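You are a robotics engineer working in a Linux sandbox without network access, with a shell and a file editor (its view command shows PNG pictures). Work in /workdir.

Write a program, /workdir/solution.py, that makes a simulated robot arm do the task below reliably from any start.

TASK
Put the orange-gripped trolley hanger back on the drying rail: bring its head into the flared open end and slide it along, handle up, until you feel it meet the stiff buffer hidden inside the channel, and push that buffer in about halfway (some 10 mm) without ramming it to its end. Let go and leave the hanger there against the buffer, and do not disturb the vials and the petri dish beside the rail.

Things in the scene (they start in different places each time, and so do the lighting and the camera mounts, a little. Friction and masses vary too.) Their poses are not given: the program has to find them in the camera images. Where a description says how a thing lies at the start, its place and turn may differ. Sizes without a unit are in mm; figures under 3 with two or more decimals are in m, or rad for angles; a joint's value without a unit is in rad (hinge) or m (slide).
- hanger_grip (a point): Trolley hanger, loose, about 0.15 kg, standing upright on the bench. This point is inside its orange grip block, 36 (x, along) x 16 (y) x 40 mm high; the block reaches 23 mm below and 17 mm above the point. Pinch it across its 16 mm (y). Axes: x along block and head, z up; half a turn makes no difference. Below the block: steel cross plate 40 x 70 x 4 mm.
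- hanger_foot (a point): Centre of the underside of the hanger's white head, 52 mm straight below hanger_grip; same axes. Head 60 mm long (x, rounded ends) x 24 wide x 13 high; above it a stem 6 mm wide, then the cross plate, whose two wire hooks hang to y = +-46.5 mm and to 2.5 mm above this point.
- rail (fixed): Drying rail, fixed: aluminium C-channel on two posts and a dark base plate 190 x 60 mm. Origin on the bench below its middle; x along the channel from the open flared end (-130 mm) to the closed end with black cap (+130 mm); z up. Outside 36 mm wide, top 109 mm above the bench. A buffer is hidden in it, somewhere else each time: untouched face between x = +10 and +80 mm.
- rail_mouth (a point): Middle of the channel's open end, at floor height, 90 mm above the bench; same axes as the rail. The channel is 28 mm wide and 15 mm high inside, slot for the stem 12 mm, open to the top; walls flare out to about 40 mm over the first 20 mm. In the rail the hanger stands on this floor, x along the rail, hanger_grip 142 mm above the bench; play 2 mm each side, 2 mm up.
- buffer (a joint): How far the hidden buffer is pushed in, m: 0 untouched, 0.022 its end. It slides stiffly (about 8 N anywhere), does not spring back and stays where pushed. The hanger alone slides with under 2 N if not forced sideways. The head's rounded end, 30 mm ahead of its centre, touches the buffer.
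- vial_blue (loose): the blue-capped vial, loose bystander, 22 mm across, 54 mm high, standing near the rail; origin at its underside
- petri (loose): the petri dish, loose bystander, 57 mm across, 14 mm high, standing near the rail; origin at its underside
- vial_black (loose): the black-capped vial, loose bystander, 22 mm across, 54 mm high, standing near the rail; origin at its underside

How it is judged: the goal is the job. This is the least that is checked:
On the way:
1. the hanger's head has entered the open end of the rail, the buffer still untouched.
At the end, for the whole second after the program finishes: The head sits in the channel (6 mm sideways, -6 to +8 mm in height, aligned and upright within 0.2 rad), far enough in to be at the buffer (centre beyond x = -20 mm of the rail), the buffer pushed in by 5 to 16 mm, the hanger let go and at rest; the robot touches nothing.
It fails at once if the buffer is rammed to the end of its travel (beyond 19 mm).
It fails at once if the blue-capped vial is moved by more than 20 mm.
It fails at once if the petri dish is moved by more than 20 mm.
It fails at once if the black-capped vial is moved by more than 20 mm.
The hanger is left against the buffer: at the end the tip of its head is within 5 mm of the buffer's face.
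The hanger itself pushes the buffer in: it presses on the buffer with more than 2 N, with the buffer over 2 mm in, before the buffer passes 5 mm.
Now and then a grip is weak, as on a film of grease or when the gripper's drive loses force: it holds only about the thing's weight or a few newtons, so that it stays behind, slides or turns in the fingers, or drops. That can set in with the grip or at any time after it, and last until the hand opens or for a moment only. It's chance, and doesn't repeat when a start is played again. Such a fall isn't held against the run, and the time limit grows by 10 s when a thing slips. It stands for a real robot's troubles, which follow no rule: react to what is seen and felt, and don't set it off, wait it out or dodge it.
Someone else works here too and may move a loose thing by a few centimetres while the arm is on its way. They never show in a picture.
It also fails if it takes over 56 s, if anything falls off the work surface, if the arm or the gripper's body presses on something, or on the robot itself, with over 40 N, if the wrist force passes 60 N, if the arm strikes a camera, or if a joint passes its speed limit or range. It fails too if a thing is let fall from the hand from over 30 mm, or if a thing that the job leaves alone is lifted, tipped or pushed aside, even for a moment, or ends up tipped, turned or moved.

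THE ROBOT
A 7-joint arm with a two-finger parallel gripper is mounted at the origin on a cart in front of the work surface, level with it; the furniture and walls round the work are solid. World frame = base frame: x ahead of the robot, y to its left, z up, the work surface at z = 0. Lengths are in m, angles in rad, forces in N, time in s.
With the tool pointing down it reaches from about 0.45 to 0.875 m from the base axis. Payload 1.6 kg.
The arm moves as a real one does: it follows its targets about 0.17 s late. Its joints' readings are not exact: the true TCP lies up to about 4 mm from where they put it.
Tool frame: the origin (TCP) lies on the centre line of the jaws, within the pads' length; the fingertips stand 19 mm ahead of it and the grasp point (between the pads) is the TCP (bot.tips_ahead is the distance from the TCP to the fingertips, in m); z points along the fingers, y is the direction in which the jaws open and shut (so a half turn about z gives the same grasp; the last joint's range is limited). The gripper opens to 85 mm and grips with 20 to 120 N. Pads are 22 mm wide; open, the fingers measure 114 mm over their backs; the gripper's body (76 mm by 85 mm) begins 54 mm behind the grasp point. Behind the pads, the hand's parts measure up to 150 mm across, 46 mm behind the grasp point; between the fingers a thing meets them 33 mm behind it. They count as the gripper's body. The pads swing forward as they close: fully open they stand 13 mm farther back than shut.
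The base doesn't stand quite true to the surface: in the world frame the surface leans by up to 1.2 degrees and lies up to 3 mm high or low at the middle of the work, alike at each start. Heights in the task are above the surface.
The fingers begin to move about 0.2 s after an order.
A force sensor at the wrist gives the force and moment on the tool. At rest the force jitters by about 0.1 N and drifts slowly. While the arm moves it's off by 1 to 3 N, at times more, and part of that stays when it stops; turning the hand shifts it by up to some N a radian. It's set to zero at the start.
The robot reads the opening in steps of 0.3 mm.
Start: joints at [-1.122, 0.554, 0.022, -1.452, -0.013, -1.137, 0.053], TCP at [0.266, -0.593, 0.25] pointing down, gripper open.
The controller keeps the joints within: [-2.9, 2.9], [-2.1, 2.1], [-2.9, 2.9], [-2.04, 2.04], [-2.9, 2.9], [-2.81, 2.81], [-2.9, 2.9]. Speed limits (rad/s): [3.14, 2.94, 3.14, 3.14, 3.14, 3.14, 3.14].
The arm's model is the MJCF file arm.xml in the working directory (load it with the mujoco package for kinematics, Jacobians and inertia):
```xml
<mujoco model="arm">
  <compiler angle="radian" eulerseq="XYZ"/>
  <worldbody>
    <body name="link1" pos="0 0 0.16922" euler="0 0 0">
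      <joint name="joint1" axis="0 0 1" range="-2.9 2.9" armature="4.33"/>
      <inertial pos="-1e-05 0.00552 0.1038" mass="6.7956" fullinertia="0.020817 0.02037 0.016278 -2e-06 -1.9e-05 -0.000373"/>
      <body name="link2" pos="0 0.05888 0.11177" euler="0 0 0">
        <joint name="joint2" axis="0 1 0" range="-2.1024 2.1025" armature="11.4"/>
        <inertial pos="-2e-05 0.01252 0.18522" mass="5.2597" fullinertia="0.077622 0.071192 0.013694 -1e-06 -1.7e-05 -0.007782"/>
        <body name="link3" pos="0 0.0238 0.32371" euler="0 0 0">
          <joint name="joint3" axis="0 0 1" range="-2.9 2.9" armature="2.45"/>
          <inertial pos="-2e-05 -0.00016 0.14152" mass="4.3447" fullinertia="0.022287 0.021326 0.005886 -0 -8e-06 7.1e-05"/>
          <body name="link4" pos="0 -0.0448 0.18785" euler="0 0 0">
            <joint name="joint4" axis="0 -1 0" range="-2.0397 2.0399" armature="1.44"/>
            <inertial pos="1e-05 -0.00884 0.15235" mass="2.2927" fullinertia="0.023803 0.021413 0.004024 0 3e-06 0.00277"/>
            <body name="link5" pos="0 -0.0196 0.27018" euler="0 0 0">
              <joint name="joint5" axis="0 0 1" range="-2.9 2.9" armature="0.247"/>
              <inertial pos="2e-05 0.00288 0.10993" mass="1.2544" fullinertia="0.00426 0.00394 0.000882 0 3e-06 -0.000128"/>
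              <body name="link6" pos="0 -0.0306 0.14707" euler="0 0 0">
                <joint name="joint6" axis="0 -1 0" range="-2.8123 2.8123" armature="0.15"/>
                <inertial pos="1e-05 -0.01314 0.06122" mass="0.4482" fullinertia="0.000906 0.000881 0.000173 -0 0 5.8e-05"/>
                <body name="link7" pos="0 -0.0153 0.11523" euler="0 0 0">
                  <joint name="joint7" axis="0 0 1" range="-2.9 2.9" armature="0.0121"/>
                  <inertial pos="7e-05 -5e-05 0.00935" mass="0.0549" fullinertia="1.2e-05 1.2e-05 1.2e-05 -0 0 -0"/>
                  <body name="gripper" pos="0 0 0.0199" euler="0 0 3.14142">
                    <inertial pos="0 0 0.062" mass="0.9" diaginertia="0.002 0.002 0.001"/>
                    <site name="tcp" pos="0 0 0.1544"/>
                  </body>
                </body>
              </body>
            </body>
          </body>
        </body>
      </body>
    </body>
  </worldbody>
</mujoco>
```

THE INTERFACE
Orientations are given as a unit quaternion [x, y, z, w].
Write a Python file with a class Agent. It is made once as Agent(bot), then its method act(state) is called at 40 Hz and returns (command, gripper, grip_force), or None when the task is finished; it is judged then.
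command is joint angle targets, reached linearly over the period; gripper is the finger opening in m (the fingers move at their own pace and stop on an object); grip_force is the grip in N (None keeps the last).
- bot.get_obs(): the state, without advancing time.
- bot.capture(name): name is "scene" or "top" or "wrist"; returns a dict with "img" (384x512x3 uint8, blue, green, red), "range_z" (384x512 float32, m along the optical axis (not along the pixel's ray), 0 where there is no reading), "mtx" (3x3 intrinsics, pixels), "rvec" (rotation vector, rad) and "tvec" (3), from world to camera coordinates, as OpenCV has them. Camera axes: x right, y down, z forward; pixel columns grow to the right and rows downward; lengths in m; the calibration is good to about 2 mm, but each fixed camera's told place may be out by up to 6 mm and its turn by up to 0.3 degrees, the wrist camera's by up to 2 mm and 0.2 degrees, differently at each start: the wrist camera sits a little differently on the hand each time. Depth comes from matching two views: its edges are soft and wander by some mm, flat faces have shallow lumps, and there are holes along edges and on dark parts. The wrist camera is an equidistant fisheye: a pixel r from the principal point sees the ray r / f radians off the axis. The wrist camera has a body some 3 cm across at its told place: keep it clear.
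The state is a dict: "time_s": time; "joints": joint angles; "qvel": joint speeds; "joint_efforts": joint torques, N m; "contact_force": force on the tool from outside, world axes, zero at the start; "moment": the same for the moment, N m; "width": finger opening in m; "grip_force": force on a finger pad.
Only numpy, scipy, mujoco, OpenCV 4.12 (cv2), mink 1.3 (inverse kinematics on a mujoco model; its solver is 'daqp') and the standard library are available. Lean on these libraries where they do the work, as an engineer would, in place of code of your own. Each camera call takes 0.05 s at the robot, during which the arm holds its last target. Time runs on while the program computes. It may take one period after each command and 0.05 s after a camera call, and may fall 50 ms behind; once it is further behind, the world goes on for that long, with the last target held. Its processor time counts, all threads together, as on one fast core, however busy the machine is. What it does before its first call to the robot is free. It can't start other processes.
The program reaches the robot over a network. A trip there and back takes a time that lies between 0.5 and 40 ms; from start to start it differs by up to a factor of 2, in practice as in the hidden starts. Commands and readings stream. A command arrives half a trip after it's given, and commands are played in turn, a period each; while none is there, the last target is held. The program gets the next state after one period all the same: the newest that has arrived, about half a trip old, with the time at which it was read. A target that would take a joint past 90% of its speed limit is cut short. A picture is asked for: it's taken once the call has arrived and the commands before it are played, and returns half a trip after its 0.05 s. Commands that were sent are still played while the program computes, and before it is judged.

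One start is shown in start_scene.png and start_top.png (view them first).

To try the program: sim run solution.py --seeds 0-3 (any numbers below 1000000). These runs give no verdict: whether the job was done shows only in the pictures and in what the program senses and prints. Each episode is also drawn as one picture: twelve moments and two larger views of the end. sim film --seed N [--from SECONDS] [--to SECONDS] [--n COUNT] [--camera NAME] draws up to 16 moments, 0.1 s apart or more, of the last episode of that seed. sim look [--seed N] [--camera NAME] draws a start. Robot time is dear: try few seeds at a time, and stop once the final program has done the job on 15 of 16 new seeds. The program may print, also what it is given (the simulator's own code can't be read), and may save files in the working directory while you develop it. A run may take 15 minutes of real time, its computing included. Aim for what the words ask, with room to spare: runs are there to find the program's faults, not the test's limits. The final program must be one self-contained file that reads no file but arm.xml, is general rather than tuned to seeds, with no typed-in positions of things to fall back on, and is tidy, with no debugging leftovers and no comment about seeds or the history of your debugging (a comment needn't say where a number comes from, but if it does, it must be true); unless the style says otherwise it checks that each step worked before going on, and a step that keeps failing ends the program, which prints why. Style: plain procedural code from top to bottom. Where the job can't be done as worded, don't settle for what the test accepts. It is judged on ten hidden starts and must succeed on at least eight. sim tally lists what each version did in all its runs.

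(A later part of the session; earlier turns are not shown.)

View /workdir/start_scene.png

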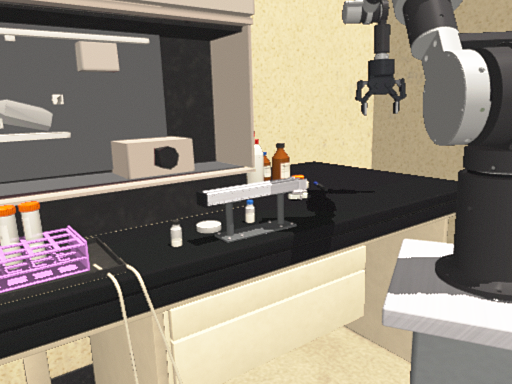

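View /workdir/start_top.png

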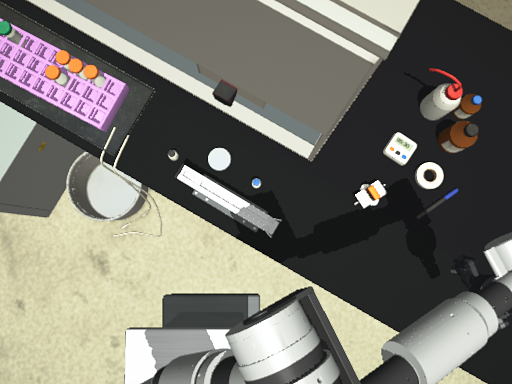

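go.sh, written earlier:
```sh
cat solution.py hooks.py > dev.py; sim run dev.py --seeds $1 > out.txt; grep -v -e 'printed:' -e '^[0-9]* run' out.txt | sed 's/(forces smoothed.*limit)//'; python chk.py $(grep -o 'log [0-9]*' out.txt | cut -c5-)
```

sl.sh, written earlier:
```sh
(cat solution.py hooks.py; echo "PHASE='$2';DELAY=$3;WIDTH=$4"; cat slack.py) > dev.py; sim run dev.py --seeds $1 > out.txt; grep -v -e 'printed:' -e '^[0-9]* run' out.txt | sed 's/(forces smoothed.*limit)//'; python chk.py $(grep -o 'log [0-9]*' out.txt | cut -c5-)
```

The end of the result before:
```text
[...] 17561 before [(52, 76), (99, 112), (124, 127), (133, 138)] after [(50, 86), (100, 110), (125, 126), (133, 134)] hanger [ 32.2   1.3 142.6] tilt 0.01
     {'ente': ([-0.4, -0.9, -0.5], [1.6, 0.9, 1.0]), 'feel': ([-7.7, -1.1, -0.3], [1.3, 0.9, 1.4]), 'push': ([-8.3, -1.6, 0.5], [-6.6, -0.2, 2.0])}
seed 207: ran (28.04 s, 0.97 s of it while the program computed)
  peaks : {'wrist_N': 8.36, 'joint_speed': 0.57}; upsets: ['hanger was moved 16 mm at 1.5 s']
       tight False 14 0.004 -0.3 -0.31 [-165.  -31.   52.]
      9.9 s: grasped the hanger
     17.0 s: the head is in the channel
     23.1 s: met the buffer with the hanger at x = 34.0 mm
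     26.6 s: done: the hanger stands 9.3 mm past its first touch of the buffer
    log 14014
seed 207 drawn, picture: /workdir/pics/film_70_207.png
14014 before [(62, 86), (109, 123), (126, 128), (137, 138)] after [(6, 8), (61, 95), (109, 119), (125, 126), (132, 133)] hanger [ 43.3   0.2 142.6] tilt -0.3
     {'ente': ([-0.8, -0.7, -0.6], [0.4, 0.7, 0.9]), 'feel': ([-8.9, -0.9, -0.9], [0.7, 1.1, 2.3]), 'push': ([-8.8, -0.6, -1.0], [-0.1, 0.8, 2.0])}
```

```bash
cd /workdir && wc -l solution.py && awk 'length>112' solution.py; sed -n 1,480p solution.py
```

```bash
cd /workdir && sed -n 481,1100p solution.py; cat go.sh sl.sh
```

```text
1099 solution.py
    """Raise the hanger to the channel's height, out from under the rail if need be, seeing that it comes along."""
"""Hang the trolley hanger in the drying rail and push the buffer in halfway.

The job is the generator do_job() at the bottom; every `yield` is one control period.
Frames are 4x4 matrices. A "pose" is the vector [x, y, z, yaw, pitch, roll, swivel] of the
hand (angles zero when it points down; swivel is joint 3, which swings the elbow).
"""
from types import SimpleNamespace

import cv2
import mink
import mujoco
import numpy as np
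from numpy.linalg import inv, norm
from scipy.optimize import least_squares
from scipy.spatial.distance import cdist
from scipy.spatial.transform import Rotation

DT = 0.025
OPEN = 0.030                # finger opening round the 16 mm block
OPEN_LENGTHWISE = 0.050     # and round its 36 mm length
GRIP_FORCE = 90.0
HOVER = 0.065               # height of the hand above its grasp while it looks at the hanger
COMFORT = 0.025             # clearance beyond which the planner stops looking for more
RISES = (0.004, 0.011, 0.018)   # TCP above the grip point; the tips always miss the cross plate
TILTS = (0.0, -0.15, 0.15, -0.3, 0.3, -0.45, 0.45, -0.6, 0.6, -0.75, 0.75)
FALLEN_TILTS = (-0.9, -1.05, -1.2, -1.35)   # for a hanger that has fallen on its end
SWIVELS = (0.0, -0.3, 0.3, -0.6, 0.6, -0.9, 0.9, -1.2, 1.2)

# Places of the hanger's grip point in the rail's frame.
RIDE_Z = 0.143              # head midway between floor and lips
X_OUTSIDE = -0.178          # nose short of the mouth
X_IN_FLARE = -0.145         # nose between the flared walls
X_SUPPORTED = -0.110        # from here on the hanger stands in the channel by itself
X_INSIDE = -0.085           # head wholly in the channel
X_SEARCH = -0.030           # nose short of the nearest place of the buffer
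X_LAST = 0.058              # nose past the farthest place of the buffer
PUSH = 0.0105
BUFFER_FORCE = 4.5          # between the hanger's own friction and the buffer's

# Shapes as boxes: centre, half sizes.
HANGER_BOXES = np.array([[0, 0, -0.003, 0.018, 0.008, 0.020],
                         [0, 0, -0.023, 0.020, 0.035, 0.0]])     # the block, and the plate's top
HANGER_HULL = np.array([[0, 0, -0.0175, 0.030, 0.047, 0.035]])
RAIL_HULL = np.array([[0, 0, 0.098, 0.132, 0.018, 0.012],
                      [-0.122, 0, 0.098, 0.011, 0.025, 0.012],
                      [0, 0, 0.045, 0.095, 0.018, 0.045]])

FALLEN_LEAN = 1.77          # of a hanger resting on the ends of its head and block
LIPS_MIDDLE = 0.007         # the lips start inside the flare and end at the cap

# Shapes as spheres: centre, radius.
LINK_SPHERES = {
    "link4": np.array([[0, -0.02, z, 0.046] for z in np.linspace(0.06, 0.30, 9)]),
    "link5": np.array([[0, 0, 0.06, 0.036], [0, 0, 0.09, 0.036], [0, 0.025, 0.10, 0.036]]),
    "link6": np.array([[0, y, 0, 0.041] for y in (0, 0.02, 0.04, 0.06)]
                      + [[0.025 * np.cos(a), y, 0.025 * np.sin(a), 0.017]
                         for y in (-0.015, 0.084) for a in np.arange(8) * np.pi / 4]
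                      + [[0, -0.015, z, 0.029] for z in np.linspace(0.04, 0.13, 5)]),
}
FINGER_OUTLINE = ((0.019, 0.010), (0.020, -0.004), (0.021, -0.018), (0.038, -0.035), (0.043, -0.043),
                  (0.047, -0.052), (0.050, -0.061), (0.054, -0.070), (0.057, -0.080))
HAND_SPHERES = np.array([[0, 0, z, 0.044] for z in (-0.135, -0.12, -0.105)] + [[0, 0, -0.08, 0.036]]
                        + [[x, side * y, z, 0.009] for x in (-0.006, 0.006) for side in (-1, 1)
                           for y, z in FINGER_OUTLINE])
HANGER_SPHERES = np.array([[x, 0, -0.045, 0.013] for x in (-0.018, 0, 0.018)]
                          + [[0, y, z, 0.007] for y in (-0.041, 0.041) for z in (-0.044, -0.028)]
                          + [[x, y, -0.025, 0.005] for x in (-0.017, 0.017) for y in (-0.032, 0.032)])

# The obstacle map: a grid over the robot's reach, in layers between these heights.
MAP_CELL, MAP_CORNER, MAP_SIZE = 0.004, np.array([0.0, -0.9]), (260, 350)
MAP_LEVELS = np.r_[np.arange(0.09, 0.55, 0.03), 1.2]

MODEL = mujoco.MjModel.from_xml_path("arm.xml")
CONFIG = mink.Configuration(MODEL)
HAND_TASK = mink.FrameTask("tcp", "site", position_cost=1.0, orientation_cost=0.3)
SWIVEL_TASK = mink.PostureTask(MODEL, cost=[0, 0, 0.1, 0, 0, 0, 0])
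LIMITS = [mink.ConfigurationLimit(MODEL, min_distance_from_limits=0.03)]
DOWN = np.diag([1.0, -1.0, -1.0, 1.0])
STRAIGHT = np.zeros((2, 7))


class Failure(Exception):
    """The job can't go on."""


class Setback(Exception):
    """A step went wrong, and the job is taken up again from wherever the hanger is."""


# ---------------------------------------------------------------- frames and kinematics

def frame(position=(0, 0, 0), rotvec=(0, 0, 0)):
    T = np.eye(4)
    T[:3, :3] = cv2.Rodrigues(np.array(rotvec, float))[0]
    T[:3, 3] = position
    return T


def apply(T, points):
    return points @ T[:3, :3].T + T[:3, 3]


def raised(T, height):
    return frame((0, 0, height)) @ T


def difference(A, B):
    """Distance and angle between two frames."""
    return norm(A[:3, 3] - B[:3, 3]), Rotation.from_matrix(A[:3, :3].T @ B[:3, :3]).magnitude()


def to_pose(T, swivel, near_yaw=None):
    """Pose of a hand frame; its yaw is the one nearest near_yaw, or the middle of joint 7's range."""
    yaw, pitch, roll = Rotation.from_matrix((T @ DOWN)[:3, :3]).as_euler("ZYX")
    if near_yaw is None:
        near_yaw = np.arctan2(T[1, 3], T[0, 3]) + 0.5 * swivel
    yaw = near_yaw + (yaw - near_yaw + np.pi) % (2 * np.pi) - np.pi
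    return np.array([*T[:3, 3], yaw, pitch, roll, swivel])


def to_frame(pose):
    return frame(pose[:3], Rotation.from_euler("ZYX", pose[3:6]).as_rotvec()) @ DOWN


def hand_frame(joints):
    CONFIG.update(joints)
    return CONFIG.get_transform_frame_to_world("tcp", "site").as_matrix()


def solve_ik(pose, guess=None):
    """Joint angles for a pose, and by how much they miss it."""
    if guess is None:
        bearing, swivel = np.arctan2(pose[1], pose[0]), pose[6]
        guess = np.array([bearing - 0.7 * swivel, 0.6, swivel, -1.7, -0.6 * swivel, -0.9,
                          np.clip(bearing - pose[3] + 0.5 * swivel, -2.8, 2.8)])
    CONFIG.update(guess)
    HAND_TASK.set_target(mink.SE3.from_matrix(to_frame(pose)))
    SWIVEL_TASK.set_target(np.array([0, 0, pose[6], 0, 0, 0, 0]))
    for _ in range(10):
        step = mink.solve_ik(CONFIG, [HAND_TASK, SWIVEL_TASK], 1.0, "daqp", 1e-7, limits=LIMITS)
        size = np.abs(step).max()
        CONFIG.integrate_inplace(step / max(1.0, size / 0.4), 1.0)
        if size < 0.01:
            break
    return CONFIG.q.copy(), norm(HAND_TASK.compute_error(CONFIG))


# ---------------------------------------------------------------- seeing

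def take_view(rob, name, stride=1):
    """One picture as world points, with masks of the valid ones and those away from depth edges."""
    shot = rob.bot.capture(name)
    depth, K = shot["range_z"], shot["mtx"]
    if name not in rob.rays:
        v, u = np.indices(depth.shape)
        x, y = (u - K[0, 2]) / K[0, 0], (v - K[1, 2]) / K[1, 1]
        r = np.hypot(x, y) + 1e-9
        spread = np.tan(r) / r if name == "wrist" else 1.0
        rob.rays[name] = np.dstack([x * spread, y * spread, np.ones_like(x)])
    step = cv2.morphologyEx(depth, cv2.MORPH_GRADIENT, np.ones((3, 3), np.uint8))
    camera = inv(frame(np.ravel(shot["tvec"]), np.ravel(shot["rvec"])))
    pick = np.s_[::stride, ::stride]
    depth = depth[pick]
    return SimpleNamespace(camera=camera, img=shot["img"][pick], valid=depth > 0,
                           flat=(depth > 0) & (step[pick] < 0.002 + 0.018 * depth),
                           points=apply(camera, rob.rays[name][pick] * depth[..., None]))


def wrist_view(rob, stride=2):
    """A wrist picture without the fingers, with the hand's frame at that moment."""
    view = take_view(rob, "wrist", stride)
    view.hand = view.camera @ inv(rob.camera_on_hand)
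    x, y, z = np.moveaxis(apply(inv(view.hand), view.points), 2, 0)
    fingers = (abs(x) < 0.016) & (abs(y) < 0.06) & (z < rob.bot.tips_ahead + 0.002)
    fingers &= abs(y) > rob.state["width"] / 2 - 0.004
    view.valid &= ~fingers & (z > -0.028)
    view.flat &= view.valid
    return view


def box_distance(points, boxes):
    """Signed distance of each point to the nearest box."""
    d = abs(points[:, None] - boxes[:, :3]) - boxes[:, 3:]
    return (norm(np.maximum(d, 0), axis=2) + np.minimum(d.max(axis=2), 0)).min(axis=1)


def fit_boxes(points, boxes, guess, free, reach):
    """Frame that lays the boxes on the points within `reach` of them.

    `free` lists what may change: 0-2 shifts along the guess's axes, 3-5 turns about them.
    """
    local = apply(inv(guess), points)
    low, high = (boxes[:, :3] - boxes[:, 3:]).min(axis=0), (boxes[:, :3] + boxes[:, 3:]).max(axis=0)
    local = local[((local > low - reach) & (local < high + reach)).all(axis=1)]
    local = local[box_distance(local, boxes) < reach]
    if len(local) < 60:
        return guess
    sample = local[::len(local) // 500 + 1]

    def change(x):
        twist = np.zeros(6)
        twist[free] = x
        return frame(twist[:3] * 0.001, twist[3:] * 0.02)

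    def residuals(x):
        return np.r_[box_distance(apply(inv(change(x)), sample), boxes) * 1000, 0.05 * x]

    x = least_squares(residuals, np.zeros(len(free)), loss="cauchy", ftol=1e-3, max_nfev=25).x
    return guess @ change(x)


def fit_bench(view):
    """Frame of the work surface."""
    points = view.points[view.valid][::7]
    points = points[(abs(points[:, 2]) < 0.03) & (norm(points[:, :2], axis=1) > 0.4)]
    if len(points) < 300:
        raise Failure("the bench is not in view")
    A = np.c_[points[:, :2], np.ones(len(points))]
    a, b, c = least_squares(lambda x: A @ x - points[:, 2], np.zeros(3), loss="cauchy", f_scale=0.002).x
    return frame((0, 0, c), (b, -a, 0))


def long_axis(points):
    """Middle, heading and sizes of the smallest rectangle round the points, seen from above."""
    middle, sizes, degrees = cv2.minAreaRect(points[:, :2].astype(np.float32))
    return middle, np.radians(degrees + 90 * (sizes[1] > sizes[0])), max(sizes), min(sizes)


def blobs(mask, least):
    count, labels, stats, _ = cv2.connectedComponentsWithStats(mask.astype(np.uint8))
    return [labels == i for i in range(1, count) if stats[i, cv2.CC_STAT_AREA] >= least]


def spot_rail(view, bench):
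    """Rough frame of the long, narrow thing at the rail's height, either way round; or None."""
    points = apply(inv(bench), view.points)
    level = view.valid & (points[..., 2] > 0.078) & (points[..., 2] < 0.125)
    for blob in blobs(cv2.morphologyEx(level.astype(np.uint8), cv2.MORPH_OPEN, np.ones((2, 2))), 400):
        rail = points[blob & level]
        middle, heading, length, width = long_axis(rail[rail[:, 2] > np.median(rail[:, 2]) - 0.01])
        if 0.22 < length < 0.31 and 0.02 < width < 0.07:
            return bench @ frame((*middle, 0), (0, 0, heading))
    return None


def low_things(view, bench, hanger):
    """Points of the things round the hanger that are too low for the obstacle map."""
    points = view.points[view.flat]
    height = apply(inv(bench), points)[:, 2]
    distance = box_distance(apply(inv(hanger), points), HANGER_HULL)
    return points[(height > 0.01) & (height < 0.07) & (distance > 0.008) & (distance < 0.3)]


def orange(view):
    hsv = cv2.cvtColor(np.ascontiguousarray(view.img), cv2.COLOR_BGR2HSV)
    vivid = view.img[..., 2].astype(int) - view.img[..., 0] > 55     # unlike the glare round a lit block
    return vivid & (cv2.inRange(hsv, (5, 110, 0), (32, 255, 255)) > 0)


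def spot_hanger(view, bench, rail):
    """Rough hanger frames, likeliest first, from orange things of the block's size and height."""
    points = apply(inv(bench), view.points)
    found = []
    for blob in blobs(orange(view) & view.valid, 25):
        block = points[blob]
        top = np.percentile(block[:, 2], 85)
        middle, heading, length, _ = long_axis(block[block[:, 2] > top - 0.018])
        if not 0.022 < length < 0.06:
            continue
        guess = bench @ frame((*middle, top - 0.017), (0, 0, heading))
        over_rail = box_distance(apply(inv(rail), guess[None, :3, 3]), RAIL_HULL)[0] < 0.045
        standing = 0.048 < top < 0.085 or (over_rail and 0.12 < top < 0.18)
        distance = norm(points[..., :2] - middle, axis=2)
        if standing:
            if np.percentile(points[view.valid & (distance < 0.025), 2], 95) > top + 0.02:
                continue
        else:
            head = points[view.valid & ~blob & (distance < 0.06) & (abs(points[..., 2] - 0.047) < 0.017), :2]
            if not 0.02 < top < 0.048 or len(head) < 20:
                continue
            dx, dy = middle - np.median(head, axis=0)
            guess = bench @ frame((*middle, 0.022), (0, 0, np.arctan2(dy, dx)))
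            guess = guess @ frame(rotvec=(0, FALLEN_LEAN, 0))
        found.append((len(block) * view.img[blob].max(axis=1).mean() ** 3, guess))
    return [guess for _, guess in sorted(found, key=lambda item: -item[0])]


def fit_hanger(view, guess):
    """The hanger's frame from a close view, or None unless block and plate are seen where it puts them.

    The faces give height and lean, and the cross plate's outline the heading and sideways place.
    The block's end face, or else the middle of its top, gives the place lengthwise.
    """
    near = view.flat & (norm(view.points - guess[:3, 3], axis=2) < 0.075)
    points = view.points[near]
    hanger = fit_boxes(points, HANGER_BOXES, guess, [0, 1, 2, 3, 4, 5], 0.012)
    x, y, z = apply(inv(hanger), points).T
    level = np.zeros_like(near)
    level[near] = (abs(z + 0.023) < 0.002) & (abs(x) < 0.045) & (abs(y) < 0.055)
    parts = blobs(level, max(8, level.sum() // 25))
    if not parts:
        return None
    middle, heading, length, _ = long_axis(apply(inv(hanger), view.points[np.any(parts, axis=0)]))
    if 0.063 < length < 0.076:
        hanger = hanger @ frame((*middle, 0), (0, 0, heading % np.pi - np.pi / 2))
    x, y, z = apply(inv(hanger), points).T
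    facing = np.sign((inv(hanger) @ view.camera)[0, 3])
    end = x[(abs(z + 0.003) < 0.014) & (abs(y) < 0.004) & (abs(x) < 0.04)]
    top = x[(abs(z - 0.017) < 0.002) & (abs(y) < 0.008) & (abs(x) < 0.04)]
    if len(end) > 30 and np.std(end) < 0.003:
        hanger = hanger @ frame((np.median(end) - 0.018 * facing, 0, 0))
    elif len(top) > 30 and np.ptp(top) > 0.026:
        hanger = hanger @ frame((np.percentile(top, [1, 99]).mean(), 0, 0))
    hanger = fit_boxes(points, HANGER_BOXES, hanger, [2, 3, 4], 0.004)
    block = apply(inv(hanger), view.points[near & orange(view)])
    on_block = abs(box_distance(block, HANGER_BOXES[:1])) < 0.003
    return hanger if on_block.sum() > max(60, 0.7 * len(on_block)) else None


def fit_rail(view, guess, whole):
    """The rail's frame from a close view, or None; its slope and heading too if it is seen whole.

    Slices across it each give the height of the lips and the middle between their outer edges.
    """
    x, y, z = apply(inv(guess), view.points[view.flat]).T
    lips = (abs(x) < 0.11) & (abs(y) < 0.028) & (z > 0.099) & (z < 0.116)
    x, y, z = x[lips], y[lips], z[lips]
    slices = []
    for station in np.arange(-0.1, 0.105, 0.008):
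        inside = abs(x - station) < 0.004
        if inside.sum() > 12:
            top = np.median(z[inside])
            across = y[inside & (abs(z - top) < 0.002)]
            if len(across) > 8 and 0.029 < np.ptp(across) < 0.039:
                slices.append((station, (across.min() + across.max()) / 2, top - 0.109))
    if len(slices) < (16 if whole else 2):
        return None
    slices = np.array(slices)
    if not whole:
        return guess @ frame((0, *np.median(slices[:8, 1:], axis=0)))
    (heading, slope), offset = np.polyfit(slices[:, 0], slices[:, 1:], 1)
    return guess @ frame((0, *offset), (0, -slope, heading))


def orient_rail(view, rail):
    """Turn the rail's +x to the end where the cap shuts the slot, and centre it; None if that is unclear."""
    x, y, z = apply(inv(rail), view.points[view.valid]).T
    top = (abs(z - 0.110) < 0.005) & (abs(x) < 0.16) & (abs(y) < 0.016)
    low, high = np.percentile(x[top], [0.3, 99.7])
    in_slot = x[top & (abs(y) < 0.003)]
    shut_low, shut_high = np.sum(in_slot < low + 0.012), np.sum(in_slot > high - 0.012)
    if max(shut_low, shut_high) < 10 + 3 * min(shut_low, shut_high) or abs(high - low - 0.25) > 0.015:
        return None
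    lips = rail @ frame(((low + high) / 2, 0, 0), (0, 0, np.pi * (shut_low > shut_high)))
    return lips @ frame((-LIPS_MIDDLE, 0, 0))


def find_hanger(view, work):
    """The hanger's frame from a wrist view, or None if it isn't to be seen near where it was."""
    for guess in spot_hanger(view, work.bench, work.rail) + [work.hanger]:
        if difference(guess, work.hanger)[0] < 0.15:
            hanger = fit_hanger(view, guess)
            if hanger is not None:
                return hanger
    return None


def spot_plate(view, work):
    """Rough frame of a standing hanger from its cross plate alone, as a finger may hide the block."""
    points = apply(inv(work.bench), view.points)
    level = view.flat & (abs(points[..., 2] - 0.029) < 0.005)
    parts = blobs(level & (norm(view.points - work.hanger[:3, 3], axis=2) < 0.1), 120)
    if parts:
        middle, heading, length, _ = long_axis(points[np.any(parts, axis=0)])
        if 0.055 < length < 0.08:
            return work.bench @ frame((*middle, 0.052), (0, 0, heading + np.pi / 2))
    return None


# ---------------------------------------------------------------- planning

def map_obstacles(rob, views, rail):
    """For each layer, the level distance to the nearest thing in it, bar the robot and the rail."""
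    tcp = hand_frame(rob.joints)[:3, 3]
    spine = np.vstack([CONFIG.data.xpos, tcp])
    solid = []
    for view in views:
        points = view.points[view.flat & (view.points[..., 2] > MAP_LEVELS[0])]
        for centre in np.vstack([spine, (spine[1:] + spine[:-1]) / 2]):
            points = points[((points - centre) ** 2).sum(axis=1) > 0.17 ** 2]
        points = points[box_distance(apply(inv(rail), points), RAIL_HULL) > 0.03]
        sight = points - view.camera[:3, 3]
        sight[:, 2] = 0
        solid += [points, points + 0.02 * sight / norm(sight, axis=1, keepdims=True)]  # walls have depth
    points = np.vstack(solid)
    cells = ((points[:, :2] - MAP_CORNER) / MAP_CELL).astype(int)
    inside = ((cells >= 0) & (cells < MAP_SIZE)).all(axis=1)
    layers = []
    for low, high in zip(MAP_LEVELS, MAP_LEVELS[1:]):
        hits = np.zeros(MAP_SIZE, np.float32)
        np.add.at(hits, tuple(cells[inside & (points[:, 2] > low) & (points[:, 2] <= high)].T), 1)
        free = (hits == 0) | (cv2.boxFilter(hits, -1, (3, 3), normalize=False) < 5)
        layers.append(cv2.distanceTransform(free.astype(np.uint8), cv2.DIST_L2, 0) * MAP_CELL)
    return np.array(layers)


def distances(work, points):
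    """How far each point is from the mapped obstacles, and from the rail."""
    i, j = np.clip(((points[:, :2] - MAP_CORNER) / MAP_CELL).astype(int), 0, np.subtract(MAP_SIZE, 1)).T
    off_layer = points[:, 2] - np.clip(points[:, 2], MAP_LEVELS[:-1, None], MAP_LEVELS[1:, None])
    return (np.hypot(work.obstacles[:, i, j], off_layer).min(axis=0),
            box_distance(apply(inv(work.rail), points), RAIL_HULL))


def clearance(work, joints, held=None):
    """Least gap between the obstacles and the arm, its camera and what it holds.

    A gap to the rail counts double, as the rail's place is known much better than the map.
    """
    hand = hand_frame(joints)
    spread = np.sign(HAND_SPHERES) * (0, (work.opening - OPEN) / 2, 0, 0)
    parts = [(hand, HAND_SPHERES + spread), (hand, work.camera_sphere)]
    for name, spheres in LINK_SPHERES.items():
        body = CONFIG.data.body(name)
        parts.append((np.c_[body.xmat.reshape(3, 3), body.xpos], spheres))
    if held is not None:
        parts.append((hand @ held, HANGER_SPHERES))
    centres = np.vstack([apply(T, spheres[:, :3]) for T, spheres in parts])
    radii = np.concatenate([spheres[:, 3] for _, spheres in parts])
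    to_map, to_rail = distances(work, centres)
    to_clutter = cdist(centres, work.clutter).min(axis=1, initial=1.0)
    return min((np.minimum(to_map, to_clutter) - radii).min(), 2 * (to_rail - radii).min())


def best_swivel(work, hands, at_least=-1.0):
    """The elbow swing that leaves most room at all these hand frames, as (clearance, swivel)."""
    best = (max(at_least, -1.0), 0.0)
    for swivel in SWIVELS:
        room, joints = COMFORT, None
        for hand in hands:
            joints, miss = solve_ik(to_pose(hand, swivel), joints)
            near_limit = miss > 5e-4 or joints[3] < -1.99 or joints[5] > -0.3 or abs(joints[6]) > 2.8
            room = -1.0 if near_limit else min(room, clearance(work, joints))
            if room <= best[0] + 0.001:
                break
        if room > best[0] + 0.001:
            best = (room, swivel)
        if room >= COMFORT - 0.001:
            break
    return best


def in_rail(work, x):
    """The hanger's frame when it rides at x along the rail."""
    return work.rail @ frame((x, 0, RIDE_Z))


def rail_swivel(work, held):
    stations = ((X_OUTSIDE, 0), (X_INSIDE, 0), (X_SEARCH, 0.04), (X_LAST, 0))
    return best_swivel(work, [raised(in_rail(work, x), up) @ inv(held) for x, up in stations])


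def grasp_on(tilt, rise):
    """The hand's frame in the hanger's: jaws across the block, tilted about their own axis."""
    off_bench = -0.009 if tilt in FALLEN_TILTS else 0.0
    return frame((off_bench, 0, rise), (0, tilt, 0)) @ DOWN


def best_grasp(rob, work, hanger, lengthwise):
    """The side, tilt, height and elbow swing that leave most room here and, unless lengthwise, in the rail."""
    work.opening = OPEN_LENGTHWISE if lengthwise else OPEN
    turn = frame(rotvec=(0, 0, lengthwise * np.pi / 2))
    sides = [hanger, hanger @ frame(rotvec=(0, 0, np.pi))]
    sides.sort(key=lambda side: -(side @ turn)[:3, 0] @ (work.rail + 0.5 * to_frame(rob.pose))[:3, 0])
    tilts = TILTS[:5] if lengthwise else TILTS
    if is_in_rail(work, hanger):
        sides = [side for side in sides if side[:3, 0] @ work.rail[:3, 0] > 0]
    elif is_fallen(hanger):
        sides, tilts = [side for side in sides if side[2, 0] < 0], FALLEN_TILTS
    options = sorted((0.015 * abs(tilt) + 0.5 * (rise - RISES[0]), tilt, rise)
```

```text
                     for tilt in tilts for rise in work.rises)
    best = SimpleNamespace(score=-np.inf, room=-1.0, opening=work.opening)
    for penalty, tilt, rise in options:
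        if best.score >= COMFORT - penalty - 0.001:
            break
        for_rail = tilts is TILTS
        if for_rail and tilt not in work.rail_room:
            work.rail_room[tilt] = rail_swivel(work, inv(grasp_on(tilt, RISES[0])))[0]
        for side in sides:
            hand = side @ turn @ grasp_on(tilt, rise)
            hands = [hand, raised(hand, HOVER / 2), raised(hand, 0.09)]
            room, swivel = best_swivel(work, hands, at_least=best.score + penalty)
            room = min(room, work.rail_room[tilt]) if for_rail else room
            if room - penalty > best.score + 0.001:
                best = SimpleNamespace(score=room - penalty, room=room, hand=hand, hanger=side, rise=rise,
                                       swivel=swivel, lengthwise=lengthwise, opening=work.opening)
    return best


def plan_grasp(rob, work, hanger):
    """The proper grasp across the block; for a hanger that is boxed in, one to pull it clear with."""
    grasp = best_grasp(rob, work, hanger, lengthwise=False)
    if grasp.room < 0.006 and not is_fallen(hanger) and not is_in_rail(work, hanger):
        other = best_grasp(rob, work, hanger, lengthwise=True)
        if other.room > grasp.room + 0.003:
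            grasp = other
    if grasp.room < -0.004:     # the map's cells and the spheres both err on the safe side
        raise Failure("there is no room for the hand to grasp the hanger")
    work.opening = grasp.opening
    return grasp


def room_along(rob, work, offset):
    """Least clearance of hand and hanger on a straight move from here by this offset."""
    joints, rooms = rob.joints, []
    for s in np.arange(1, 9) / 8:
        joints, miss = solve_ik(rob.pose + np.r_[s * offset, np.zeros(4)], joints)
        rooms.append(clearance(work, joints, work.held) if miss < 0.001 else -1.0)
    return min(rooms)


def plan_way_out(rob, work):
    """A level offset that takes the held hanger from rail and furniture to a free spot on the bench."""
    needed = min(clearance(work, rob.joints, work.held), 0.008) - 0.002
    ring = np.array([(np.cos(a), np.sin(a), 0) for a in np.arange(16) * np.pi / 8]) @ work.bench[:3, :3].T
    spots = work.hanger[:3, 3] + 0.045 * ring
    at_rail_height = spots * (1, 1, 0) + (0, 0, 0.12)
    to_map, to_rail = distances(work, at_rail_height)
    for i in np.argsort(-np.minimum(to_map, to_rail))[:6]:
        on_bench = cdist((spots[i] + 0.035 * ring)[:, :2], work.surface).min(axis=1).max() < 0.015
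        if on_bench and room_along(rob, work, 0.045 * ring[i]) > needed:
            return 0.045 * ring[i]
    return None


def curve(start, bends, goal, s):
    """A line from start to goal, bent early by bends[0] and late by bends[1]."""
    return start + s * (goal - start) + 6 * s * (1 - s) * ((1 - s) * bends[0] + s * bends[1])


def plan_route(rob, work, goal, held):
    """Bend the way to the goal at random until it keeps clear; return the bends and the time it takes."""
    count = 6 + int(norm(goal[:3] - rob.pose[:3]) / 0.025 + abs(goal[3] - rob.pose[3]) / 0.3)
    count *= 1 if held is None else 2
    steps = np.arange(1, count + 1) / count
    ends = [min(COMFORT, clearance(work, joints, held)) - 0.003 for joints in (rob.joints, solve_ik(goal)[0])]
    wanted = np.minimum(max(min(ends), 0.012), np.minimum(ends[0] + 0.04 * steps, ends[1] + 0.04 * (1 - steps)))
    spread = np.array([0.025, 0.025, 0.015, 0.25, 0.1 * (held is None), 0, 0.2])
    random = np.random.default_rng(0)
    speed = 0.3 if held is None else 0.22
    best = SimpleNamespace(cost=np.inf, bends=STRAIGHT)
    inward = np.r_[-goal[:2] / norm(goal[:2]), np.zeros(5)]
    for attempt in range(600):
        if attempt == 0:
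            bends = STRAIGHT.copy()
        elif best.room < 0 and attempt % 2:
            bends = random.normal(0, 1.5 * spread, (2, 7)) + random.uniform(0, 0.12, (2, 1)) * inward
        else:
            bends = best.bends * random.choice([1, 1, 1, 0.4], (2, 7))
            bends += random.normal(0, spread, (2, 7)) * (random.random((2, 7)) < 0.25)
        bends[:, 2] = np.clip(bends[:, 2], 0, 0.08)
        pose, joints, room, lack, seconds = rob.pose, rob.joints, np.inf, 0.0, 0.5
        for s, gap in zip(steps, wanted):
            last_pose, last_joints = pose, joints
            pose = curve(rob.pose, bends, goal, s)
            joints, miss = solve_ik(pose, joints)
            here = clearance(work, joints, held) if miss < 0.001 else -0.02 - miss
            room, lack = min(room, here), lack + max(gap - here, 0)
            seconds = max(seconds, 0.3 + count * norm(pose[:3] - last_pose[:3]) / speed,
                          count * np.abs(joints - last_joints).max() / 1.25)
            if seconds + 500 * lack >= best.cost:
                break
        else:
            best = SimpleNamespace(cost=seconds + 500 * lack, bends=bends, lack=lack, room=room,
                                   seconds=seconds)
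        good = best.lack < 0.002 and (attempt == 0 or best.seconds < 1.5 + 0.025 * attempt)
        if good or (attempt > 200 and best.room >= min(*ends, 0.008)):
            break
    if best.room < min(*ends, 0.004):
        raise Failure("there is no free way for the arm")
    return best.bends, best.seconds


def is_fallen(hanger):
    return hanger[2, 2] < 0.7


def is_in_rail(work, hanger):
    x, y, z = (inv(work.rail) @ hanger)[:3, 3]
    return abs(x) < 0.135 and abs(y) < 0.008 and abs(z - RIDE_Z) < 0.008


# ---------------------------------------------------------------- moving

def report(rob, text):
    print(f"{rob.state['time_s']:5.1f} s: {text}")


def wait(seconds):
    for _ in range(round(seconds / DT)):
        yield


def force(rob, periods=2):
    return np.mean(rob.forces[-periods:], axis=0)


def command(rob, pose):
    joints, miss = solve_ik(pose, rob.joints)
    if miss > 0.003:
        raise Failure("the arm was sent out of its reach")
    rob.pose, rob.joints = pose, joints


def check_width(rob):
    if rob.expects_block and rob.state["width"] < 0.010:
        raise Setback("the hanger is not between the fingers")


def move(rob, goal, seconds, bends=STRAIGHT, force_limit=20.0):
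    """Go smoothly to a pose. Stop and return False if the force changes by more than the limit."""
    start, rest = rob.pose, force(rob, 4)
    for t in np.linspace(0, 1, round(seconds / DT) + 1)[1:]:
        command(rob, curve(start, bends, goal, t ** 3 * (10 - 15 * t + 6 * t * t)))
        yield
        check_width(rob)
        if norm(force(rob) - rest) > force_limit:
            command(rob, to_pose(hand_frame(rob.state["joints"]), rob.state["joints"][2], rob.pose[3]))
            return False
    return True


def shift(rob, hand, seconds, force_limit=20.0):
    """A short straight move to a hand frame."""
    return (yield from move(rob, to_pose(hand, rob.pose[6], rob.pose[3]), seconds, force_limit=force_limit))


def travel(rob, work, hand, swivel, held=None):
    """Go round the obstacles to a hand frame, and let the arm settle there."""
    goal = to_pose(hand, swivel)
    bends, seconds = plan_route(rob, work, goal, held)
    if not (yield from move(rob, goal, seconds, bends, force_limit=25.0)):
        raise Failure("the hand ran into something on its way")
    yield from wait(0.25)


def let_go(rob, work):
    """Open the fingers and lift them clear of the block."""
    rob.width, rob.expects_block, work.held = work.opening, False, None
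    for _ in range(60):
        yield
        if rob.state["width"] > work.opening - 0.006:
            break
    else:
        raise Failure("the fingers don't open")
    hand = to_frame(rob.pose)
    high = solve_ik(to_pose(raised(hand, HOVER), rob.pose[6], rob.pose[3]), rob.joints)[0]
    yield from shift(rob, raised(hand, HOVER if clearance(work, high) > 0.008 else 0.04), 0.8)
    yield from wait(0.2)


# ---------------------------------------------------------------- the steps of the job

def look_round(rob):
    """Find the bench, the rail and the obstacles, roughly, with the fixed cameras."""
    rob.camera_on_hand = inv(hand_frame(rob.joints)) @ take_view(rob, "wrist", 8).camera
    for _ in range(3):
        top = take_view(rob, "top")
        bench = fit_bench(top)
        rail = spot_rail(top, bench)
        hangers = [] if rail is None else spot_hanger(top, bench, rail)
        if hangers:
            return SimpleNamespace(
                bench=bench, rail=rail, hanger=hangers[0],
                obstacles=map_obstacles(rob, [top, take_view(rob, "scene")], rail),
                surface=top.points[top.valid & (abs(top.points[..., 2] - 0.06) < 0.09), :2][::3],
                low_things=None,                # vials and the like, seen while the rail is surveyed
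                clutter=np.zeros((0, 3)),       # the low things that count as obstacles just now
                camera_sphere=np.array([[*rob.camera_on_hand[:3, 3], 0.028]]),
                rail_room={},                   # clearance along the rail, by the hand's tilt
                opening=OPEN,                   # of the fingers, for the grasp in hand
                rises=RISES,                    # grasp heights that haven't been blocked
                place=None, place_swivel=None,  # where the hanger can be set down
                held=None, slipped=False,       # the hanger's frame in the hand
                free_force=None,                # the force reading with nothing touched
                touch_x=None, resisted=False)   # where the buffer was met, and whether it pushed back
        yield
    raise Failure("the top camera doesn't show both rail and hanger")


def survey_rail(rob, work):
    """Measure the whole rail, and which end is open, with the wrist camera turned across it."""
    outward = np.sign(work.rail[:2, 1] @ work.rail[:2, 3])
    across = work.rail @ frame(rotvec=(0, 0, outward * np.pi / 2))
    for height in (0.21, 0.24, 0.19):
        hands = [across @ frame((-back, 0, height)) @ DOWN for back in (0.05, 0.075, 0.03, 0.1)]
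        (_, swivel), hand = max(((best_swivel(work, [hand]), hand) for hand in hands), key=lambda o: o[0][0])
        yield from travel(rob, work, hand, swivel)
        view = wrist_view(rob, 1)
        bench = fit_bench(view)
        rail = spot_rail(view, bench)
        rail = None if rail is None else fit_rail(view, rail, whole=True)
        rail = None if rail is None else orient_rail(view, rail)
        if rail is not None:
            work.bench, work.rail = bench, rail
            hanger = find_hanger(view, work)
            if hanger is not None:
                work.hanger = hanger
            work.low_things = low_things(view, bench, work.hanger)
            return
    raise Failure("the wrist camera doesn't find the rail")


def search_hanger(rob, work):
    """Look for a hanger that isn't where it was thought to be."""
    report(rob, "searching for the hanger")
    higher = raised(to_frame(rob.pose), 0.07)
    for hand, swivel in ((higher, best_swivel(work, [higher])[1]), (to_frame(rob.home), rob.home[6])):
        yield from travel(rob, work, hand, swivel)
        for name in ("wrist", "top"):
            view = wrist_view(rob, 1) if name == "wrist" else take_view(rob, name)
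            for guess in spot_hanger(view, work.bench, work.rail):
                if difference(guess, work.hanger)[0] < 0.25:
                    return guess
    raise Failure("the hanger is nowhere to be seen")


def note_clutter(rob, work):
    """Count the low things as obstacles, for a move down among them."""
    points = np.vstack([work.clutter, work.low_things, low_things(wrist_view(rob), work.bench, work.hanger)])
    points = points[box_distance(apply(inv(work.hanger), points), HANGER_HULL) > 0.008]
    work.clutter = np.unique(np.round(points / 0.006), axis=0) * 0.006


def pick_up(rob, work):
    """Hover over the hanger until it is measured where the hand expects it, then grasp it."""
    for _ in range(6):
        if is_fallen(work.hanger):
            note_clutter(rob, work)
        grasp = plan_grasp(rob, work, work.hanger)
        rob.width = grasp.opening
        yield from travel(rob, work, raised(grasp.hand, HOVER), grasp.swivel)
        view = wrist_view(rob, 1)
        hanger = find_hanger(view, work)
        if hanger is None:
            guess = spot_plate(view, work)
            work.hanger = (yield from search_hanger(rob, work)) if guess is None else guess
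            continue
        if abs(hanger[2, 1]) > 0.45:
            raise Failure("the hanger lies on its side, where the jaws can't get across the block")
        work.hanger = hanger
        grasp = plan_grasp(rob, work, hanger)
        distance, angle = difference(raised(grasp.hand, HOVER), to_frame(rob.pose))
        if distance > 0.015 or angle > 0.3:
            continue
        yield from travel(rob, work, raised(grasp.hand, HOVER * 0.65), grasp.swivel)
        hanger = fit_hanger(wrist_view(rob), grasp.hanger)
        if hanger is None or difference(hanger, grasp.hanger)[0] > 0.004:
            continue
        hand = hanger @ inv(grasp.hanger) @ grasp.hand
        arrived = yield from shift(rob, hand, 0.9 if grasp.room > 0.018 else 2.0, force_limit=5.0)
        if not arrived:
            report(rob, "the hand met something on its way down")
            work.rises = [rise for rise in RISES if rise > grasp.rise] or RISES[-1:]
        yield from wait(0.2)
        aimed_at, hanger = hanger, fit_hanger(wrist_view(rob), hanger)
        if arrived and hanger is not None and difference(hanger, aimed_at)[0] < 0.004:
            break
        yield from let_go(rob, work)
    else:
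        raise Failure("the hand can't be placed round the hanger's grip")

    work.hanger, work.place, work.place_swivel = hanger, hanger, grasp.swivel
    work.rises, work.free_force = RISES, force(rob, 4)
    rob.width, rob.expects_block = 0.0, True
    yield from wait(0.65)
    check_width(rob)
    view = wrist_view(rob)
    hanger = fit_hanger(view, hanger)
    if hanger is None or abs(rob.state["width"] - (0.036 if grasp.lengthwise else 0.016)) > 0.004:
        raise Setback("the fingers didn't close on the block")
    work.held, work.slipped = inv(view.hand) @ hanger if grasp.lengthwise else in_jaws(view, hanger), False
    return grasp


def in_jaws(view, hanger):
    """The hanger's frame in the hand's, given that the pads hold the block square."""
    held = inv(view.hand) @ hanger
    return frame(held[:3, 3], (0, np.arctan2(-held[2, 0], held[0, 0]), 0)) @ DOWN


def look_at_grip(rob, work):
    """Measure the hanger in the hand, noting any slip, and the channel if it is in view.

    With both from one picture, the errors of the camera and the joints cancel.
    """
    view = wrist_view(rob)
    for drop in (0.0, 0.014):
        hanger = fit_hanger(view, raised(view.hand @ work.held, -drop))
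        if hanger is not None:
            break
    else:
        raise Setback("the hanger has slid out of the grasp")
    work.hanger, held = hanger, in_jaws(view, hanger)
    distance, angle = norm((held - work.held)[[0, 2], 3]), difference(held, work.held)[1]
    if distance > 0.0025 or angle > 0.05:
        report(rob, f"the hanger slipped by {distance * 1000:.1f} mm and {angle:.2f} rad")
        work.held, work.slipped = held, True
    rail = fit_rail(view, work.rail, whole=False)
    if rail is not None:
        work.rail = rail


def require_grip(rob, work):
    look_at_grip(rob, work)
    if work.slipped:
        raise Setback("the grip doesn't hold")


def unload(rob, height):
    """Lift a little. The closing pads pressed the hanger on the bench, so the force changes much."""
    if not (yield from shift(rob, raised(to_frame(rob.pose), height), 0.4, force_limit=40.0)):
        raise Setback("the hanger doesn't come off the bench")
    yield from wait(0.15)


def withdraw(rob, work):
    """Move the hanger sideways, just above the bench, to a freer spot; False if there is none."""
    note_clutter(rob, work)
    offset = plan_way_out(rob, work)
    work.clutter = work.clutter[:0]
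    if offset is None:
        return False
    start = rob.pose[:3]
    arrived = yield from shift(rob, frame(offset) @ to_frame(rob.pose), 1.0, force_limit=8.0)
    work.hanger = work.place = frame(rob.pose[:3] - start) @ work.place
    if not arrived:
        raise Setback("the hanger caught on something on its way out")
    return True


def lift(rob, work):
    """Raise the hanger to the channel's height, out from under the rail if need be, seeing that it comes along."""
    yield from unload(rob, 0.012)
    require_grip(rob, work)
    rest = np.array([0, 0, RIDE_Z - (inv(work.rail) @ work.hanger)[2, 3]])
    if room_along(rob, work, rest) < 0.01:
        yield from withdraw(rob, work)
        if room_along(rob, work, rest) < -0.004:
            raise Failure("there is no room to lift the hanger")
    if not (yield from shift(rob, frame(rest) @ to_frame(rob.pose), 0.9, force_limit=12.0)):
        raise Setback("the hanger caught on something as it was lifted")
    yield from wait(0.15)
    require_grip(rob, work)


def set_down(rob, work):
    """Take the hanger to its place on the bench and lower it until it is there or is felt to be."""
    hand = work.place @ inv(work.held)
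    distance, angle = difference(raised(hand, rob.pose[2] - hand[2, 3]), to_frame(rob.pose))
    if distance > 0.015 or angle > 0.3:
        yield from travel(rob, work, raised(hand, 0.07), work.place_swivel, work.held)
    for _ in range(5):
        seconds = 0.4 + abs(rob.pose[2] - hand[2, 3]) / 0.06
        arrived = yield from shift(rob, raised(hand, -0.001), seconds, force_limit=5.0)
        yield from wait(0.15)
        if arrived or rob.pose[2] - hand[2, 3] < 0.022:
            work.hanger = work.place
            return
    raise Failure("the hanger can't be lowered to the bench")


def pull_clear(rob, work):
    """Shift a boxed-in hanger, pinched lengthwise, to where it can be grasped properly."""
    yield from unload(rob, 0.005)
    moved = yield from withdraw(rob, work)
    yield from set_down(rob, work)
    yield from let_go(rob, work)
    if not moved:
        raise Failure("the hanger is boxed in and there is no free spot beside it")
    report(rob, "pulled the hanger clear")


def stand_up(rob, work):
    """Set a fallen hanger on its foot again, where it lay, turned so that the steep hand has room."""
    x, y, _ = apply(inv(work.bench) @ work.place, np.array([0, 0, -0.025]))
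    options = []
    for heading in np.arange(16) * np.pi / 8:
        place = work.bench @ frame((x, y, 0.052), (0, 0, heading))
        hand = place @ inv(work.held)
        room, swivel = best_swivel(work, [hand, raised(hand, 0.07)])
        turn = abs(to_pose(hand, swivel)[3] - rob.pose[3])
        options.append((room - 0.004 * turn, room, swivel, place))
    _, room, swivel, place = max(options, key=lambda option: option[0])
    if room < 0:
        raise Failure("there is no room to stand the fallen hanger up")
    yield from lift(rob, work)
    work.place, work.place_swivel = place, swivel
    yield from set_down(rob, work)
    yield from let_go(rob, work)
    work.clutter = work.clutter[:0]
    report(rob, "stood the hanger up")


def carry_to_mouth(rob, work):
    yield from lift(rob, work)
    _, swivel = rail_swivel(work, work.held)
    yield from travel(rob, work, in_rail(work, X_OUTSIDE) @ inv(work.held), swivel, work.held)


def line_up(rob, work, x, seconds, force_limit=7.0):
    """Look, then bring the hanger onto the channel's line at x."""
    look_at_grip(rob, work)
    return (yield from shift(rob, in_rail(work, x) @ inv(work.held), seconds, force_limit))


def rail_x(work, hanger):
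    return (inv(work.rail) @ hanger)[0, 3]


def ride_x(work, hand):
    """How far along the rail the held hanger is, with the hand at this frame."""
    return rail_x(work, hand @ work.held)


def glide(rob, work, to_x, speed, stop_force, watch=False):
    """Slide the hanger along the channel's line, giving way to forces from the side, above and below.

    Stops early and returns where the hanger was when the resistance rose by stop_force; else None.
    With `watch` it also looks at the grip every few mm, and stops when that has slipped.
    """
    axes = work.rail[:3, :3]
    drag = [-force(rob, 4) @ axes[:, 0]] * 8
    velocity, unwatched, settle = 0.0, 0.0, round(0.25 / DT)
    while settle > 0:
        hand = to_frame(rob.pose)
        error = np.array([to_x, 0, RIDE_Z]) - (inv(work.rail) @ hand @ work.held)[:3, 3]
        left = abs(error[0])
        velocity = min(speed, velocity + 0.2 * DT, np.sqrt(0.4 * left), left / DT)
        settle -= left < 1e-4
        load = (force(rob) - work.free_force) @ axes
        step = (1.5 * error + 4e-4 * np.clip(load - np.clip(load, -1.5, 1.5), -10, 10)) * DT
        step[0] = np.sign(error[0]) * velocity * DT
        command(rob, to_pose(frame(axes @ step) @ hand, rob.pose[6], rob.pose[3]))
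        yield
        check_width(rob)
        drag.append(-force(rob) @ axes[:, 0])
        rise, total = drag[-1] - np.median(drag[-40:-6]), drag[-1] + work.free_force @ axes[:, 0]
        if rise > stop_force or total > stop_force + 2.0:
            hand, here = to_frame(rob.pose), ride_x(work, hand_frame(rob.state["joints"]))
            back = axes[:, 0] * (here - ride_x(work, hand))
            command(rob, to_pose(frame(back) @ hand, rob.pose[6], rob.pose[3]))
            return here
        unwatched += step[0]
        if watch and unwatched > 0.009:
            unwatched = 0.0
            look_at_grip(rob, work)
            if work.slipped:
                break
    return None


def enter_rail(rob, work):
    """Thread the head through the flare into the channel; back out and try again if it catches."""
    for _ in range(3):
        yield from line_up(rob, work, X_OUTSIDE + 0.010, 0.5)
        work.free_force = force(rob, 8)
        if (yield from line_up(rob, work, X_IN_FLARE, 0.7)):
            if (yield from glide(rob, work, X_INSIDE, 0.04, 7.0)) is None:
                look_at_grip(rob, work)
                if is_in_rail(work, work.hanger) and rail_x(work, work.hanger) > X_SUPPORTED:
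                    return
        report(rob, "the head caught at the mouth")
        yield from glide(rob, work, X_OUTSIDE, 0.05, np.inf)
    raise Setback("the head doesn't go into the channel")


def feel_for_buffer(rob, work):
    """Slide on until the buffer resists, and note where the hanger was then."""
    if work.slipped:
        raise Setback("the grip doesn't hold")
    if rail_x(work, work.hanger) < X_SEARCH - 0.005:
        if (yield from glide(rob, work, X_SEARCH, 0.05, 9.0)) is not None:
            raise Setback("the hanger jammed before it could be at the buffer")
        require_grip(rob, work)
    touch_x = yield from glide(rob, work, X_LAST, 0.02, BUFFER_FORCE, watch=True)
    yield from wait(0.25)
    if touch_x is not None:
        look_at_grip(rob, work)
        work.touch_x = min(touch_x, rail_x(work, work.hanger))
        report(rob, f"met the buffer with the hanger at x = {work.touch_x * 1000:.1f} mm")
    if work.slipped:
        raise Setback("the grip doesn't hold")
    if touch_x is None:
        raise Failure("no buffer was felt along the channel")


def push_buffer(rob, work):
    """Push until the hanger is seen far enough past its first touch; the arm gives a little under the load."""
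    require_grip(rob, work)
    for _ in range(4):
        left = work.touch_x + PUSH - rail_x(work, work.hanger)
        if left < 0.0012:
            break
        since = len(rob.forces)
        if (yield from glide(rob, work, ride_x(work, to_frame(rob.pose)) + left, 0.012, 20.0)) is not None:
            raise Failure("what the hanger met is far stiffer than the buffer")
        resistance = np.median((work.free_force - rob.forces[since:]) @ work.rail[:3, 0])
        work.resisted |= resistance > 3.0
        require_grip(rob, work)
        if left > 0.005 and not work.resisted:
            work.touch_x = None
            raise Setback("the resistance didn't last, so that wasn't the buffer")
    else:
        raise Setback("the hanger doesn't advance")
    yield from shift(rob, hand_frame(rob.state["joints"]), 0.25)


def check_result(rob, work):
    """With the hand off, the hanger must stand in the channel, about a push past its first touch."""
    hanger = find_hanger(wrist_view(rob, 1), work)
    if hanger is None or not is_in_rail(work, hanger):
        raise Setback("the hanger isn't seen standing in the rail")
    work.hanger = hanger
    pushed = rail_x(work, hanger) - work.touch_x
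    if pushed < 0.007:
        raise Setback("the hanger stands short of its goal")
    if pushed > 0.015:
        raise Failure("the buffer went in too far")
    report(rob, f"done: the hanger stands {pushed * 1000:.1f} mm past its first touch of the buffer")


def put_down(rob, work):
    """After a setback: leave the hanger standing in the rail or on the bench, and free the hand."""
    if rob.width > 0:
        return
    rob.expects_block = False
    if work.held is not None:
        work.hanger = to_frame(rob.pose) @ work.held
        x, y, z = (inv(work.rail) @ work.hanger)[:3, 3]
        at_rail = x > X_OUTSIDE + 0.005 and abs(y) < 0.01 and z > RIDE_Z - 0.015
        if rob.state["width"] > 0.010 and not (at_rail and x > X_SUPPORTED):
            if at_rail:
                yield from glide(rob, work, X_OUTSIDE, 0.05, np.inf)
            yield from set_down(rob, work)
    yield from let_go(rob, work)


def do_job(rob):
    rob.joints = rob.state["joints"].copy()
    rob.home = rob.pose = to_pose(hand_frame(rob.joints), rob.joints[2])
    work = yield from look_round(rob)
    yield from survey_rail(rob, work)
    for _ in range(6):
        try:
            grasp = yield from pick_up(rob, work)
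            report(rob, "grasped the hanger")
            if grasp.lengthwise:
                yield from pull_clear(rob, work)
                continue
            if is_fallen(work.hanger):
                yield from stand_up(rob, work)
                continue
            if is_in_rail(work, work.hanger):
                yield from line_up(rob, work, rail_x(work, work.hanger) - 0.002, 0.3, force_limit=40.0)
                yield from wait(0.2)
            else:
                yield from carry_to_mouth(rob, work)
                yield from enter_rail(rob, work)
                report(rob, "the head is in the channel")
            if work.touch_x is None:
                yield from feel_for_buffer(rob, work)
            yield from push_buffer(rob, work)
            yield from let_go(rob, work)
            check_result(rob, work)
            return
        except Setback as setback:
            report(rob, setback)
            yield from put_down(rob, work)
    raise Failure("too many setbacks")


class Agent:
    def __init__(self, bot):
        self.rob = SimpleNamespace(bot=bot, rays={}, forces=[], width=OPEN, expects_block=False)
        self.job = do_job(self.rob)

    def act(self, state):
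        rob = self.rob
        rob.state = state
        rob.forces.append(np.array(state["contact_force"]))
        try:
            next(self.job)
        except StopIteration:
            return None
        except Failure as failure:
            report(rob, f"giving up: {failure}")
            return None
        return rob.joints, rob.width, GRIP_FORCE
cat solution.py hooks.py > dev.py; sim run dev.py --seeds $1 > out.txt; grep -v -e 'printed:' -e '^[0-9]* run' out.txt | sed 's/(forces smoothed.*limit)//'; python chk.py $(grep -o 'log [0-9]*' out.txt | cut -c5-)
(cat solution.py hooks.py; echo "PHASE='$2';DELAY=$3;WIDTH=$4"; cat slack.py) > dev.py; sim run dev.py --seeds $1 > out.txt; grep -v -e 'printed:' -e '^[0-9]* run' out.txt | sed 's/(forces smoothed.*limit)//'; python chk.py $(grep -o 'log [0-9]*' out.txt | cut -c5-)
```

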